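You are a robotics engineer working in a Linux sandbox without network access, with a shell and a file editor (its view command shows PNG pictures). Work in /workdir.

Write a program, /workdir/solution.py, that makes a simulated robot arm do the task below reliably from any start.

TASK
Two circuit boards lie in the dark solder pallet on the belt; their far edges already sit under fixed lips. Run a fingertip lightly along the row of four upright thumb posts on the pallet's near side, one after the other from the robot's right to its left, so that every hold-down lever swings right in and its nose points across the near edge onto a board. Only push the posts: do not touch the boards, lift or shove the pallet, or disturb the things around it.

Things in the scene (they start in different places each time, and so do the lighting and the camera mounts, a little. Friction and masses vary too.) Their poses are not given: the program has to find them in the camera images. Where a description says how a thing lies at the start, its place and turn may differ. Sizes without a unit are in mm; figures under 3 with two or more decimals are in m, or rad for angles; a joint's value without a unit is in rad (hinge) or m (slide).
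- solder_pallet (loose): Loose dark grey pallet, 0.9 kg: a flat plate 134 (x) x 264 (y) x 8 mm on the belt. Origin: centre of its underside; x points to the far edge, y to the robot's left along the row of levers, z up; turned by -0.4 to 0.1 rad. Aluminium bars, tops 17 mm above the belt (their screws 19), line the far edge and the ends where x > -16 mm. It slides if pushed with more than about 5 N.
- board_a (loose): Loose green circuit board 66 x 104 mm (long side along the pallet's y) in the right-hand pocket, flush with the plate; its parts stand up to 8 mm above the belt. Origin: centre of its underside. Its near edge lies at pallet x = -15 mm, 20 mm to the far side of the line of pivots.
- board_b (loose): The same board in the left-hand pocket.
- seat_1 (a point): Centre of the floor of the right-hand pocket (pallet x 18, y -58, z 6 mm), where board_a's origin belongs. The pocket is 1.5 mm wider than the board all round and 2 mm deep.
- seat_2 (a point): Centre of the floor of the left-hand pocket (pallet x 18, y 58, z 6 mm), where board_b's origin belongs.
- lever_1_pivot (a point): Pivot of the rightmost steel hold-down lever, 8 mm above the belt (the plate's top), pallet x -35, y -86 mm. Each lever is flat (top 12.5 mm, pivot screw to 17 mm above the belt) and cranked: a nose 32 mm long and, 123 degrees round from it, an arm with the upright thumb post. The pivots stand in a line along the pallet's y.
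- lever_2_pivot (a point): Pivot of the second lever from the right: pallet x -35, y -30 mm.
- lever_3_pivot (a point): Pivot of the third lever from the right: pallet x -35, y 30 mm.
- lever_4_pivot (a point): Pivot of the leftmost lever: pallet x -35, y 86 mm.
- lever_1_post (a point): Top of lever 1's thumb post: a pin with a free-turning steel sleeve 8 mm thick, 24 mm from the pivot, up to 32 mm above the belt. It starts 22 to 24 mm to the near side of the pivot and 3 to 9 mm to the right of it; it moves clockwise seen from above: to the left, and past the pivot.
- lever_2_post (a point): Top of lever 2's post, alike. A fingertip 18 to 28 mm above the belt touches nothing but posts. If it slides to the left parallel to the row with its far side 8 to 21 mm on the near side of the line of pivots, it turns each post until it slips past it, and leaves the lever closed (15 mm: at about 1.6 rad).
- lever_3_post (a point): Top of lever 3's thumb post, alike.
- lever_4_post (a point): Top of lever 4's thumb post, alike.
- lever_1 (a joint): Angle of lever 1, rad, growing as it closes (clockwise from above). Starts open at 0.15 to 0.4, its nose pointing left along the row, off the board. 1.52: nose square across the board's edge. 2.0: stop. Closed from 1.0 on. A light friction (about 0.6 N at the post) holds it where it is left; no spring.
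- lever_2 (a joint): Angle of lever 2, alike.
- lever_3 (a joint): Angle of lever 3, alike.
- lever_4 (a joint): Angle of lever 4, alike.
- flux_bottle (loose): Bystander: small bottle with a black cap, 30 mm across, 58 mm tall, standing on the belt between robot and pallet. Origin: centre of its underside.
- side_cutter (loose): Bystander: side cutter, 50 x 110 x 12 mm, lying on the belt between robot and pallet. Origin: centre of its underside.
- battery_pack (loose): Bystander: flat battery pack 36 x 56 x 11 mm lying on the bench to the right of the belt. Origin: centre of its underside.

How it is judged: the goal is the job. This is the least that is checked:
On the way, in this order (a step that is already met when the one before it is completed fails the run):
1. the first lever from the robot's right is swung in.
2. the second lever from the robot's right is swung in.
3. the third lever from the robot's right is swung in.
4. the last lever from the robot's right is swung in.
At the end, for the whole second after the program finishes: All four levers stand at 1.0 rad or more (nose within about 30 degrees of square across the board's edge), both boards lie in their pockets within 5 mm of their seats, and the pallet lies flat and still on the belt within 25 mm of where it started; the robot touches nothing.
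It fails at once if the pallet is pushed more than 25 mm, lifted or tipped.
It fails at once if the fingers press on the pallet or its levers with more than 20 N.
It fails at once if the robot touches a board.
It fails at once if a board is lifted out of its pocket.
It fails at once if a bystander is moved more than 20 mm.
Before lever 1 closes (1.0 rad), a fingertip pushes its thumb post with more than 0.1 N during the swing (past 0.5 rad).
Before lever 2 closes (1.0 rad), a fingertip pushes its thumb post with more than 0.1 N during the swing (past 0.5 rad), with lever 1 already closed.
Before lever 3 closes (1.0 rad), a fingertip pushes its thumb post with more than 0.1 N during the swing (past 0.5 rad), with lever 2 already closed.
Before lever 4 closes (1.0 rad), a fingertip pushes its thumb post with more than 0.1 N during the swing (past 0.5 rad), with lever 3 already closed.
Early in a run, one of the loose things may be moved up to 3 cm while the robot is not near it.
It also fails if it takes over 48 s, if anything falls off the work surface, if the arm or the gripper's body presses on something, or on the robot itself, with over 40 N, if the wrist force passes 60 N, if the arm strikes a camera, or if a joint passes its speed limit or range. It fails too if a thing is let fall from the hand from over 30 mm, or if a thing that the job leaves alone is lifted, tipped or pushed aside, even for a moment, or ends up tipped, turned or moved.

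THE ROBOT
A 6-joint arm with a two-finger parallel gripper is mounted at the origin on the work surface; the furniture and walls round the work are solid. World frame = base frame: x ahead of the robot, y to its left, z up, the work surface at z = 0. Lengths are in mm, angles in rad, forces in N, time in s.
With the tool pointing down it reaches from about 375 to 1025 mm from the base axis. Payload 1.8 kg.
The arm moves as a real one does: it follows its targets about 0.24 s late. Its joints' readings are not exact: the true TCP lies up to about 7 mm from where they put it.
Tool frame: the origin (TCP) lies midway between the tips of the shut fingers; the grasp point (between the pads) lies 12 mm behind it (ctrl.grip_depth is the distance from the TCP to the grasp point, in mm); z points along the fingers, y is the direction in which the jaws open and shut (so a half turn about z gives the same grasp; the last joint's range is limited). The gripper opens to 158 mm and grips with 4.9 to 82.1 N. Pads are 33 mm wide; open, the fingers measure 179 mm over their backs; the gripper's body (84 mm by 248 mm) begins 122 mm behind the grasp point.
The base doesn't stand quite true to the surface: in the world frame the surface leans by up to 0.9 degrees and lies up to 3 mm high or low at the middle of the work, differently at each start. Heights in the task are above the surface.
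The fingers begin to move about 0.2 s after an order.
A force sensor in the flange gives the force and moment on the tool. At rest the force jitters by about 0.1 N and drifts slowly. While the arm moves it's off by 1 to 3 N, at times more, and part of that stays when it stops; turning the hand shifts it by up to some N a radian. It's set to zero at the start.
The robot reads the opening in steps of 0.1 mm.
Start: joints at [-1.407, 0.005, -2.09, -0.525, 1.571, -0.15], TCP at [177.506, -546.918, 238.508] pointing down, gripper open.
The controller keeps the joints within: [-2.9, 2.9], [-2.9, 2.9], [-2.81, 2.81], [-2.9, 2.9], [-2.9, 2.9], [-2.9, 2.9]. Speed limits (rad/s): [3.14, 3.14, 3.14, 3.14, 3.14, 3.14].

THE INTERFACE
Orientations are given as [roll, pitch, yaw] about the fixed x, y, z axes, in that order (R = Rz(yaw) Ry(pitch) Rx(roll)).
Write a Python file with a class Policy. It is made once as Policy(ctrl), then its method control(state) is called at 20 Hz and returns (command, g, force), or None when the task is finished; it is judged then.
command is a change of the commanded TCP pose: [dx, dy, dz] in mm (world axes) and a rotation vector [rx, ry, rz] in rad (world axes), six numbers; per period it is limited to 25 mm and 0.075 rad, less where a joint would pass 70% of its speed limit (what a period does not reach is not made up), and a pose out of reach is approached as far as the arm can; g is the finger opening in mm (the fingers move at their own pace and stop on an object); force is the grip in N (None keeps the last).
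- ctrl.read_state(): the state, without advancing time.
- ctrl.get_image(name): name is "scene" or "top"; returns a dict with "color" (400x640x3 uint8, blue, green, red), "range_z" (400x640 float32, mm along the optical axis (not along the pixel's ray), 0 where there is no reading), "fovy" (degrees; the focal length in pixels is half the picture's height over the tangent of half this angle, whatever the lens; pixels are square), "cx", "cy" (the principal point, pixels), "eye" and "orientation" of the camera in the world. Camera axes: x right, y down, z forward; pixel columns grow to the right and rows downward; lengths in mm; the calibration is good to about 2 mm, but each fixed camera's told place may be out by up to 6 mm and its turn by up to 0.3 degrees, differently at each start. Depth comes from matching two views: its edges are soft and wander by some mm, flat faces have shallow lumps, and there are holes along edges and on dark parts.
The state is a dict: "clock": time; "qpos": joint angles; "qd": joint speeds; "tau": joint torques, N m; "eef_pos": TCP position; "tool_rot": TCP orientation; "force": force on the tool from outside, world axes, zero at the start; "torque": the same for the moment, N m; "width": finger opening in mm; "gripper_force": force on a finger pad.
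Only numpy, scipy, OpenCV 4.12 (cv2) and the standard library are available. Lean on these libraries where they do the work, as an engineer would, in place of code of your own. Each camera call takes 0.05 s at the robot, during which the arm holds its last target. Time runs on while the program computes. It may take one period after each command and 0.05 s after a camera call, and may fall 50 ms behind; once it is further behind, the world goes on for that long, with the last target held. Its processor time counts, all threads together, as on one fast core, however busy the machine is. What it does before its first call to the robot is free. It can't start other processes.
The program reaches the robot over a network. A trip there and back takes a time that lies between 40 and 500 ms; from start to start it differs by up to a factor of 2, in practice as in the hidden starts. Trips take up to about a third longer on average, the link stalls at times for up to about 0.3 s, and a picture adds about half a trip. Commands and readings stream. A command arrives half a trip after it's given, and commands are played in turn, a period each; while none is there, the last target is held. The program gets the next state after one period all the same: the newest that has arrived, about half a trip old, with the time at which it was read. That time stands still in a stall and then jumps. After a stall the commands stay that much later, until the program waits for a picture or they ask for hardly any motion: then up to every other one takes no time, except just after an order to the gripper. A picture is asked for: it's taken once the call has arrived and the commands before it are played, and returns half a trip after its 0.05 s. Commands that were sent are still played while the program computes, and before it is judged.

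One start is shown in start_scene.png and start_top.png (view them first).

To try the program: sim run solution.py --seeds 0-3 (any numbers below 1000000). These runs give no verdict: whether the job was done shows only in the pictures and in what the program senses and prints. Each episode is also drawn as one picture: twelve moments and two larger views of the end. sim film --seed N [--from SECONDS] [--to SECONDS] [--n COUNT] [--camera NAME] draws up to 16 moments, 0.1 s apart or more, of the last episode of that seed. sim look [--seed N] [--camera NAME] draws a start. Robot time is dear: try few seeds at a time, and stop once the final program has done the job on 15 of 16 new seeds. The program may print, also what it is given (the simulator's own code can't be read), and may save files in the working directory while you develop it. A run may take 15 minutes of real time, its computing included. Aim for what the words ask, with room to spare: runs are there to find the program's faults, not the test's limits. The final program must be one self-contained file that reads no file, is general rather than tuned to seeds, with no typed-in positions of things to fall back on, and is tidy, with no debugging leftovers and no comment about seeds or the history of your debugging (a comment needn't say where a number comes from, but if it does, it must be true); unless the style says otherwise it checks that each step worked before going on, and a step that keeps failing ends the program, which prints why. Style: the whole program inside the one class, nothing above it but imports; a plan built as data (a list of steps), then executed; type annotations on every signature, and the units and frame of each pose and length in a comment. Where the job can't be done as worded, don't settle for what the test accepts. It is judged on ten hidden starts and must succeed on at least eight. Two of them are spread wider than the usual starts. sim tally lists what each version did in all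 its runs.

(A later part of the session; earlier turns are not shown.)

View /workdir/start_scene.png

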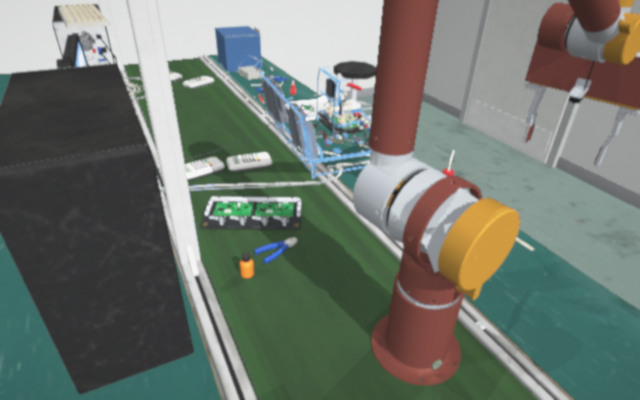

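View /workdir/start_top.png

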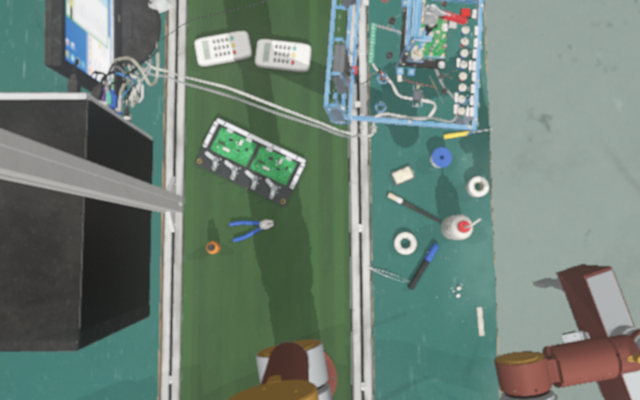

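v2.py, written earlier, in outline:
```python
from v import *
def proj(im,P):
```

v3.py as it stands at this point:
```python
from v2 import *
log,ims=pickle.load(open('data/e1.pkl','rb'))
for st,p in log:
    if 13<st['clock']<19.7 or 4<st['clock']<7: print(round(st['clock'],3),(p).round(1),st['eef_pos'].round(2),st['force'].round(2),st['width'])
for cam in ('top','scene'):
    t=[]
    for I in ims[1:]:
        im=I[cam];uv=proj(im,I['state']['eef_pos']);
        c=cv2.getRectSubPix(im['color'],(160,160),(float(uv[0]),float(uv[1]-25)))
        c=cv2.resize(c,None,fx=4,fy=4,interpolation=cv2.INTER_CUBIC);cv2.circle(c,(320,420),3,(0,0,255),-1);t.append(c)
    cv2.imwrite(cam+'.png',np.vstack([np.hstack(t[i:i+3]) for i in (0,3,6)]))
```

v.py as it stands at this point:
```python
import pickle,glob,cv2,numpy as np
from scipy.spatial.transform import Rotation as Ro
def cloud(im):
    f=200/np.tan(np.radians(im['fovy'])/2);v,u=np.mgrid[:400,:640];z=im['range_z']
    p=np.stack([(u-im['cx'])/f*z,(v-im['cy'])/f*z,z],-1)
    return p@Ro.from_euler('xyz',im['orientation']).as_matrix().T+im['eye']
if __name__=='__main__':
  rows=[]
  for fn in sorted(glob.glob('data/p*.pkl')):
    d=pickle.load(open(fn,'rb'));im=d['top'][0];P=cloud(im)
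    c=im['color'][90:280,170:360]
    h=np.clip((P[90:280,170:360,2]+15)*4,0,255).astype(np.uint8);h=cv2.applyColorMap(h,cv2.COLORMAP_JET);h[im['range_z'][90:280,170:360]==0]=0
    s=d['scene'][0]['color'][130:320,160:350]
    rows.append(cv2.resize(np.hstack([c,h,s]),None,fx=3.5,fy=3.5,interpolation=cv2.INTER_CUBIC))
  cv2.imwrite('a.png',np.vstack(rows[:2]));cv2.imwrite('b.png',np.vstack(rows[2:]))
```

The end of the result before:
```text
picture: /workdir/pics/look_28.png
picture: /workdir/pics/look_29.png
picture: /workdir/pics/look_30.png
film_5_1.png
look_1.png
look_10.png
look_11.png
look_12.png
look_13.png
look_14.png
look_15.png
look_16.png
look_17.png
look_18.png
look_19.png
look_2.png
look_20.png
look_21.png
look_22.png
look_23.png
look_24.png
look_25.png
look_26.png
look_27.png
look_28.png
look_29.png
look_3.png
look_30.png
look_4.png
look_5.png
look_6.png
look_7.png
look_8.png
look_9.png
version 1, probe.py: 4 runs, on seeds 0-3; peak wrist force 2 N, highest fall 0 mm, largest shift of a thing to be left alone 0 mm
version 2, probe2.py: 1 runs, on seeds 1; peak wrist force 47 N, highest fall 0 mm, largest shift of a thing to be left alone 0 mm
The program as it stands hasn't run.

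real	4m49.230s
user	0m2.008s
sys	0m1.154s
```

```bash
cd /workdir; python3 -c "
import cv2,numpy as np
t=[cv2.imread(f'pics/look_{i}.png') for i in range(1,31)];print(t[0].shape)
s=t[0].shape[1]/640
t=[cv2.resize(a[int(70*s):int(310*s),int(130*s):int(410*s)],(330,283)) for a in t]
for i,a in enumerate(t): cv2.putText(a,str(i+4),(5,270),0,.8,(0,255,255),2)
cv2.imwrite('a.png',np.vstack([np.hstack(t[i:i+6]) for i in range(0,30,6)]))"
```

View /workdir/a.png

```text
(400, 640, 3)
```

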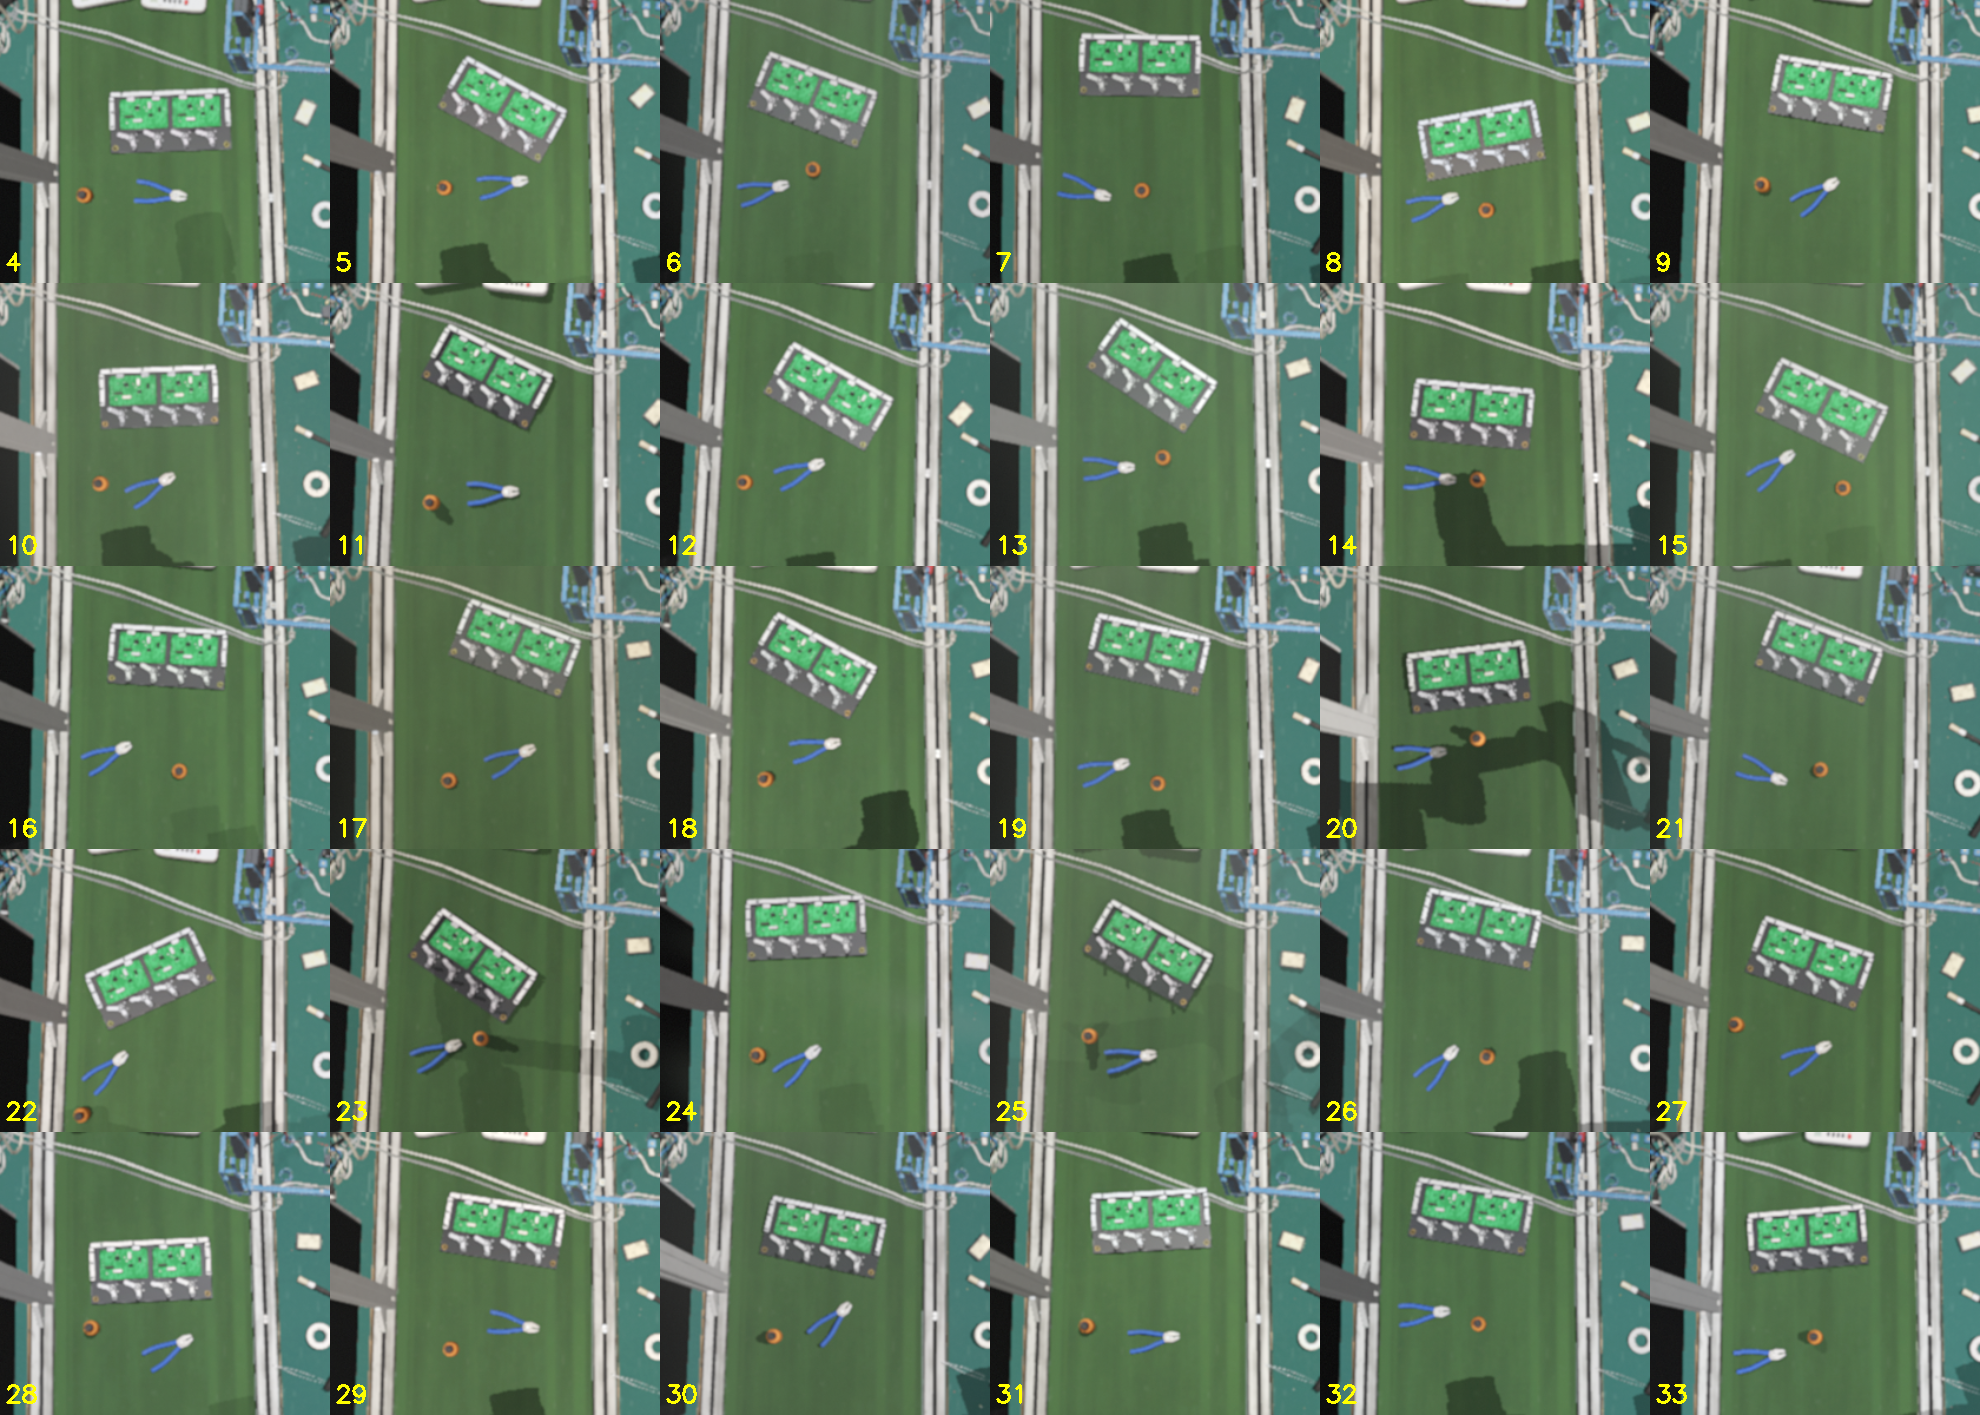

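```bash
cd /workdir; cat > v4.py <<'E'
from v2 import *
log,ims=pickle.load(open('data/e1.pkl','rb'))
def plot(P,C,a,b,ra,rb,s=1.3):
    W=int((ra[1]-ra[0])*s);H=int((rb[1]-rb[0])*s);o=np.full((H,W,3),40,np.uint8)
    for x in range(ra[0],ra[1],50): cv2.line(o,(int((x-ra[0])*s),0),(int((x-ra[0])*s),H),(90,90,90));cv2.putText(o,str(x),(int((x-ra[0])*s),12),0,.4,(255,255,255))
    for y in range(rb[0],rb[1],50): cv2.line(o,(0,H-int((y-rb[0])*s)),(W,H-int((y-rb[0])*s)),(90,90,90));cv2.putText(o,str(y),(0,H-int((y-rb[0])*s)),0,.4,(255,255,255))
    u=((P[:,a]-ra[0])*s).astype(int);v=H-((P[:,b]-rb[0])*s).astype(int);k=(u>=0)&(u<W-1)&(v>=0)&(v<H-1)
    for du in(0,1):
      for dv in (0,1): o[v[k]+dv,u[k]+du]=C[k]
    return o
rows=[]
for i in (2,3):
    I=ims[i];Ps=[];Cs=[]
    for cam in('top','scene'):
        im=I[cam];z=im['range_z'];ok=(z>0)&(cv2.morphologyEx(z,cv2.MORPH_GRADIENT,np.ones((3,3)))<30)
        P=cloud(im)[ok]-I['state']['eef_pos'];C=im['color'][ok];k=(P[:,2]>-20)&(abs(P[:,1])<200)&(P[:,0]>-330)&(P[:,0]<135);Ps.append(P[k]);Cs.append(C[k])
    P=np.vstack(Ps);C=np.vstack(Cs)
    rows.append(np.hstack([plot(P,C,0,2,(-350,150),(-50,550)),plot(P,C,1,2,(-250,250),(-50,550)),plot(P[P[:,2]<450],C[P[:,2]<450],0,1,(-350,150),(-300,300))]))
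cv2.imwrite('a.png',np.vstack(rows))
Ps=[];Cs=[]
for fn in sorted(glob.glob('data/p*.pkl'))[2:3]:
    im=pickle.load(open(fn,'rb'))['top'][0];P=cloud(im)[im['range_z']>0];C=im['color'][im['range_z']>0]
    k=(P[:,2]>40)&(P[:,2]<500);P=P[k];C=C[k]
    col=cv2.applyColorMap((P[:,2]/2).astype(np.uint8)[:,None],cv2.COLORMAP_JET)[:,0]
    cv2.imwrite('b.png',np.hstack([plot(P,col,0,1,(200,900),(-300,500)),cv2.resize(ims[2]['top']['color'][:,150:480],(858,1040))]))
E
python3 v4.py
```

View /workdir/a.png

View /workdir/b.png

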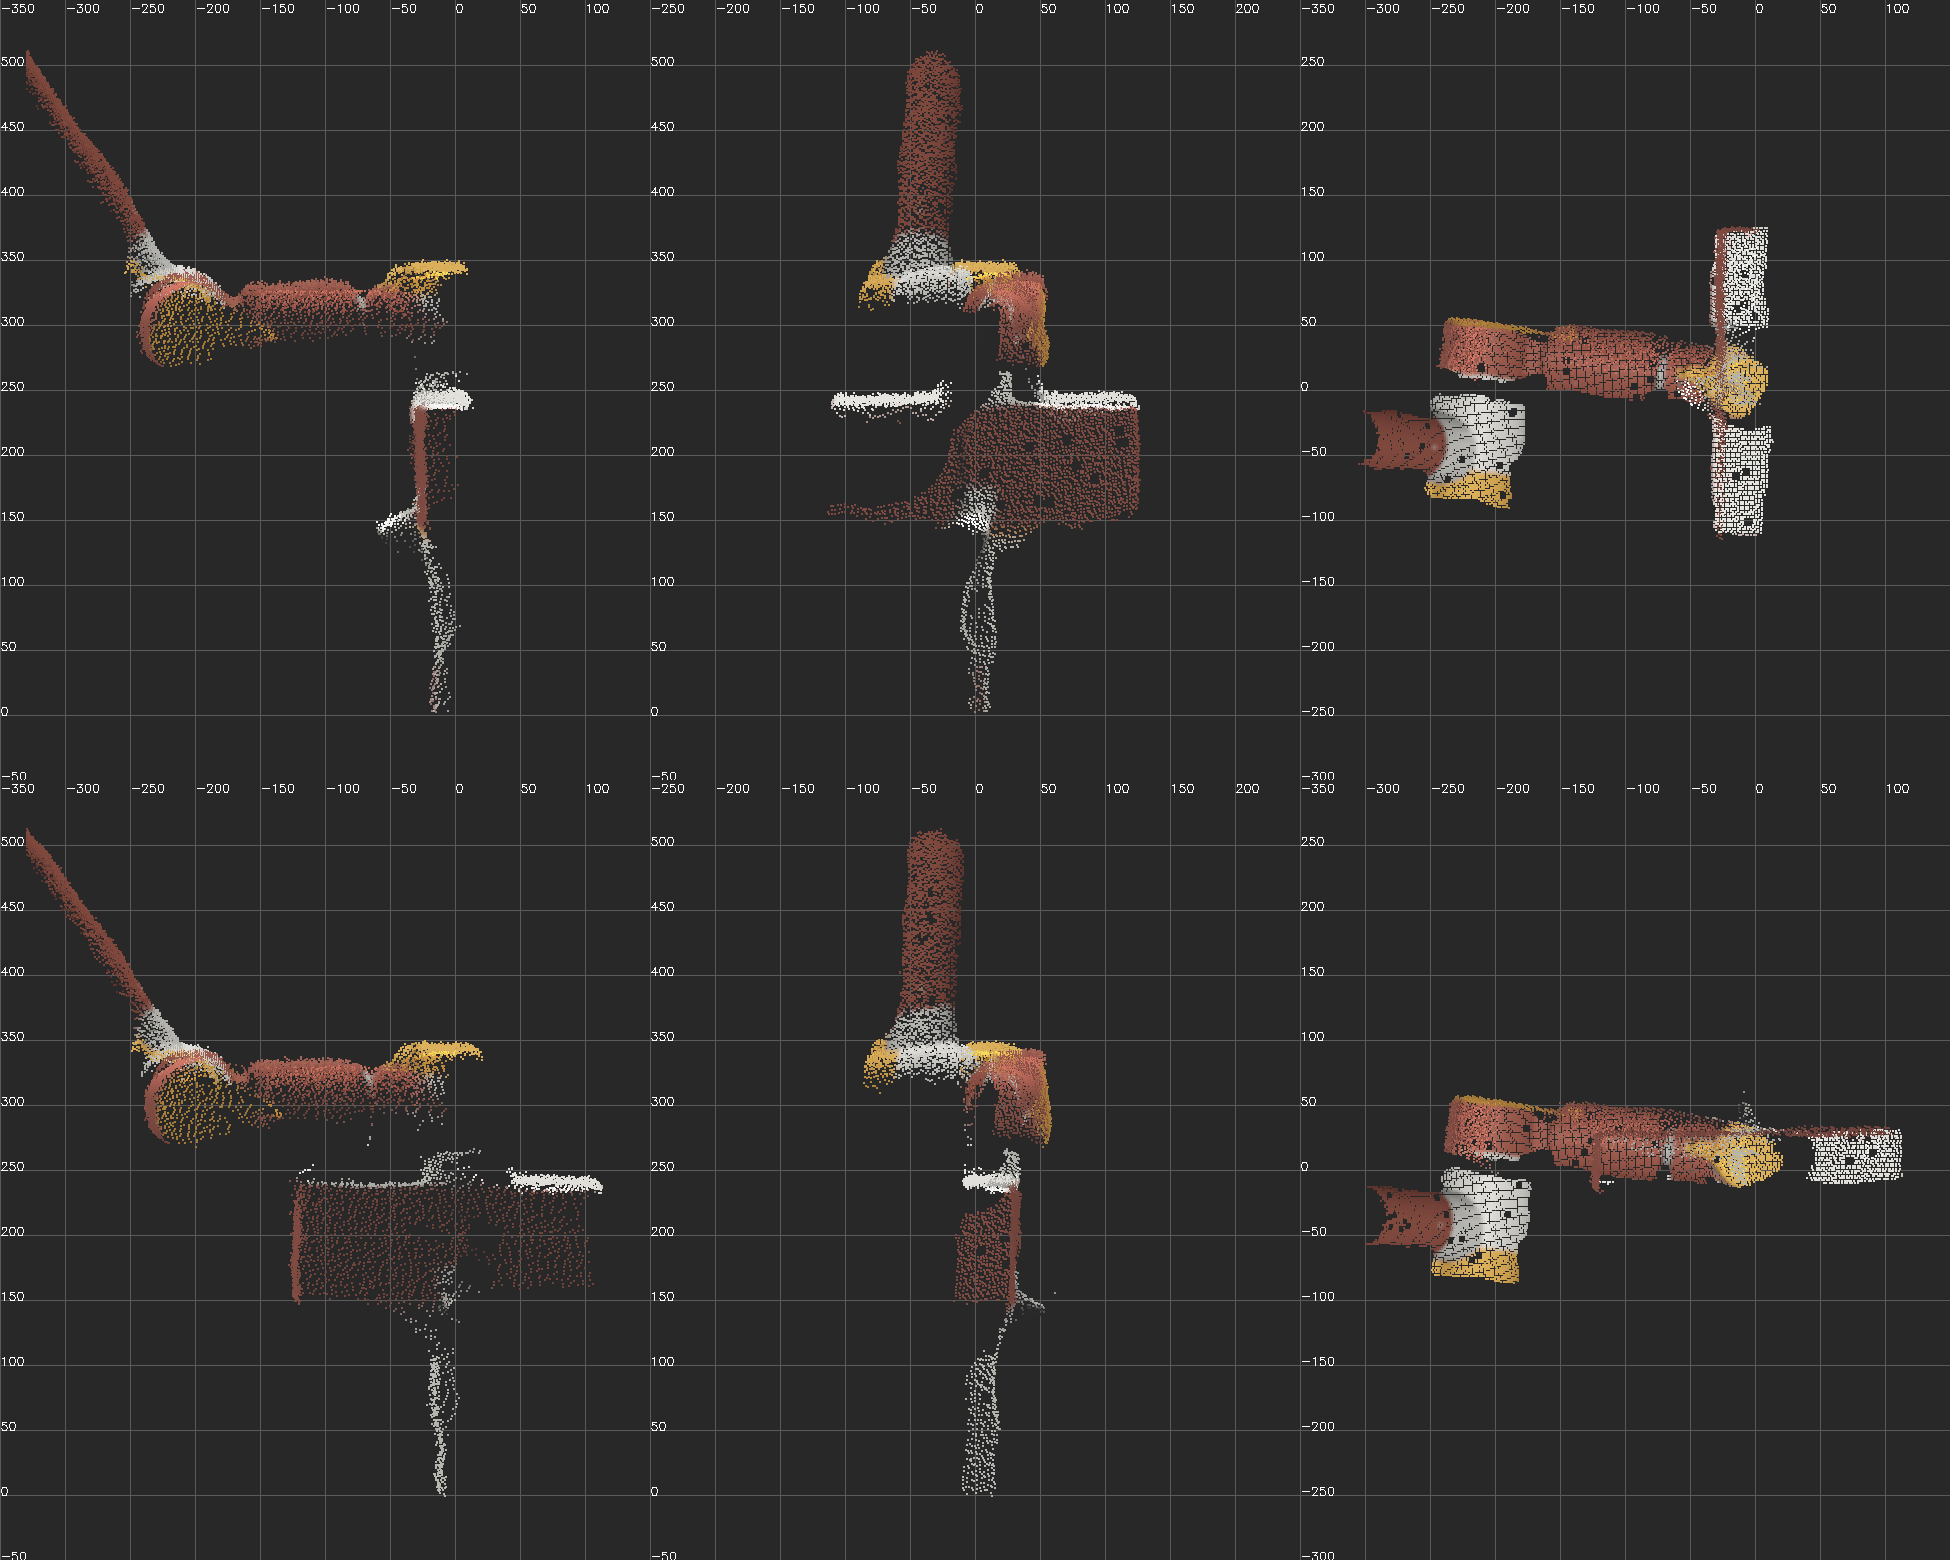

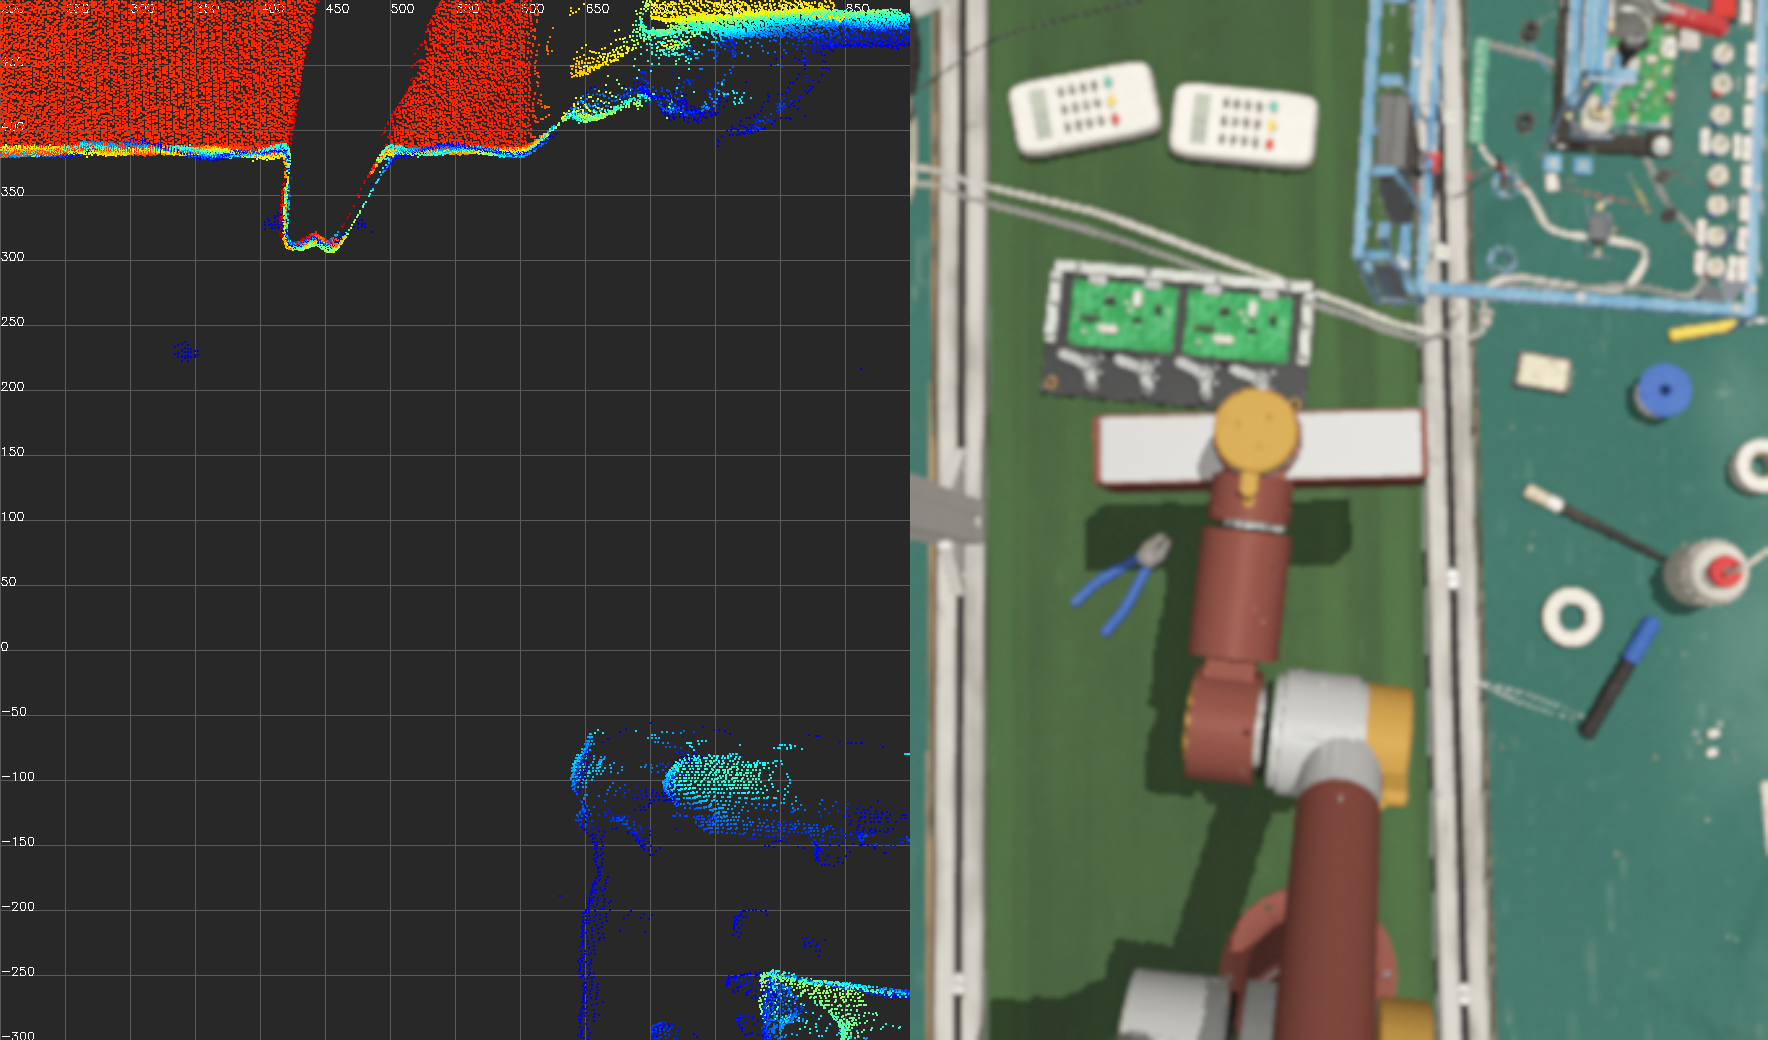

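```bash
cd /workdir; cat > v5.py <<'E'
from v2 import *
log,ims=pickle.load(open('data/e1.pkl','rb'))
def grid(o,s,x0,y0,step=10):
    for x in range(0,o.shape[1],s*step):
        cv2.line(o,(x,0),(x,o.shape[0]),(0,255,255),1);cv2.putText(o,str(x0(x//s)),(x+1,10),0,.35,(0,0,255))
    for y in range(0,o.shape[0],s*step):
        cv2.line(o,(0,y),(o.shape[1],y),(0,255,255),1);cv2.putText(o,str(y0(y//s)),(0,y+10),0,.35,(0,0,255))
    return o
out=[]
for i,mode in((9,0),(8,1)):
    I=ims[i];im=I['top'];R=Ro.from_euler('xyz',I['state']['tool_rot']).as_matrix();p=I['state']['eef_pos']+[-6,10,0]
    z,a=np.meshgrid(np.arange(20,-140,-1/6),np.arange(-40,40,1/6))
    T=np.stack([0*a-16.5,a,z],-1) if mode==0 else np.stack([a,0*a-10,z],-1)
    uv=proj(im,T@R.T+p).astype(np.float32)
    out.append(grid(cv2.remap(im['color'],uv[...,0],uv[...,1],cv2.INTER_CUBIC),6,lambda x:20-x,lambda y:y-40))
d=pickle.load(open('data/p3_872.pkl','rb'));im=d['top'][0]
o=grid(rect(im,im['color'],[604.5,55.2,-.548],10.6+8,6,80,150),6,lambda x:150-x,lambda y:80-y)
cv2.imwrite('a.png',np.vstack([np.hstack(out)[:,:1800],o]))
E
python3 v5.py
```

View /workdir/a.png

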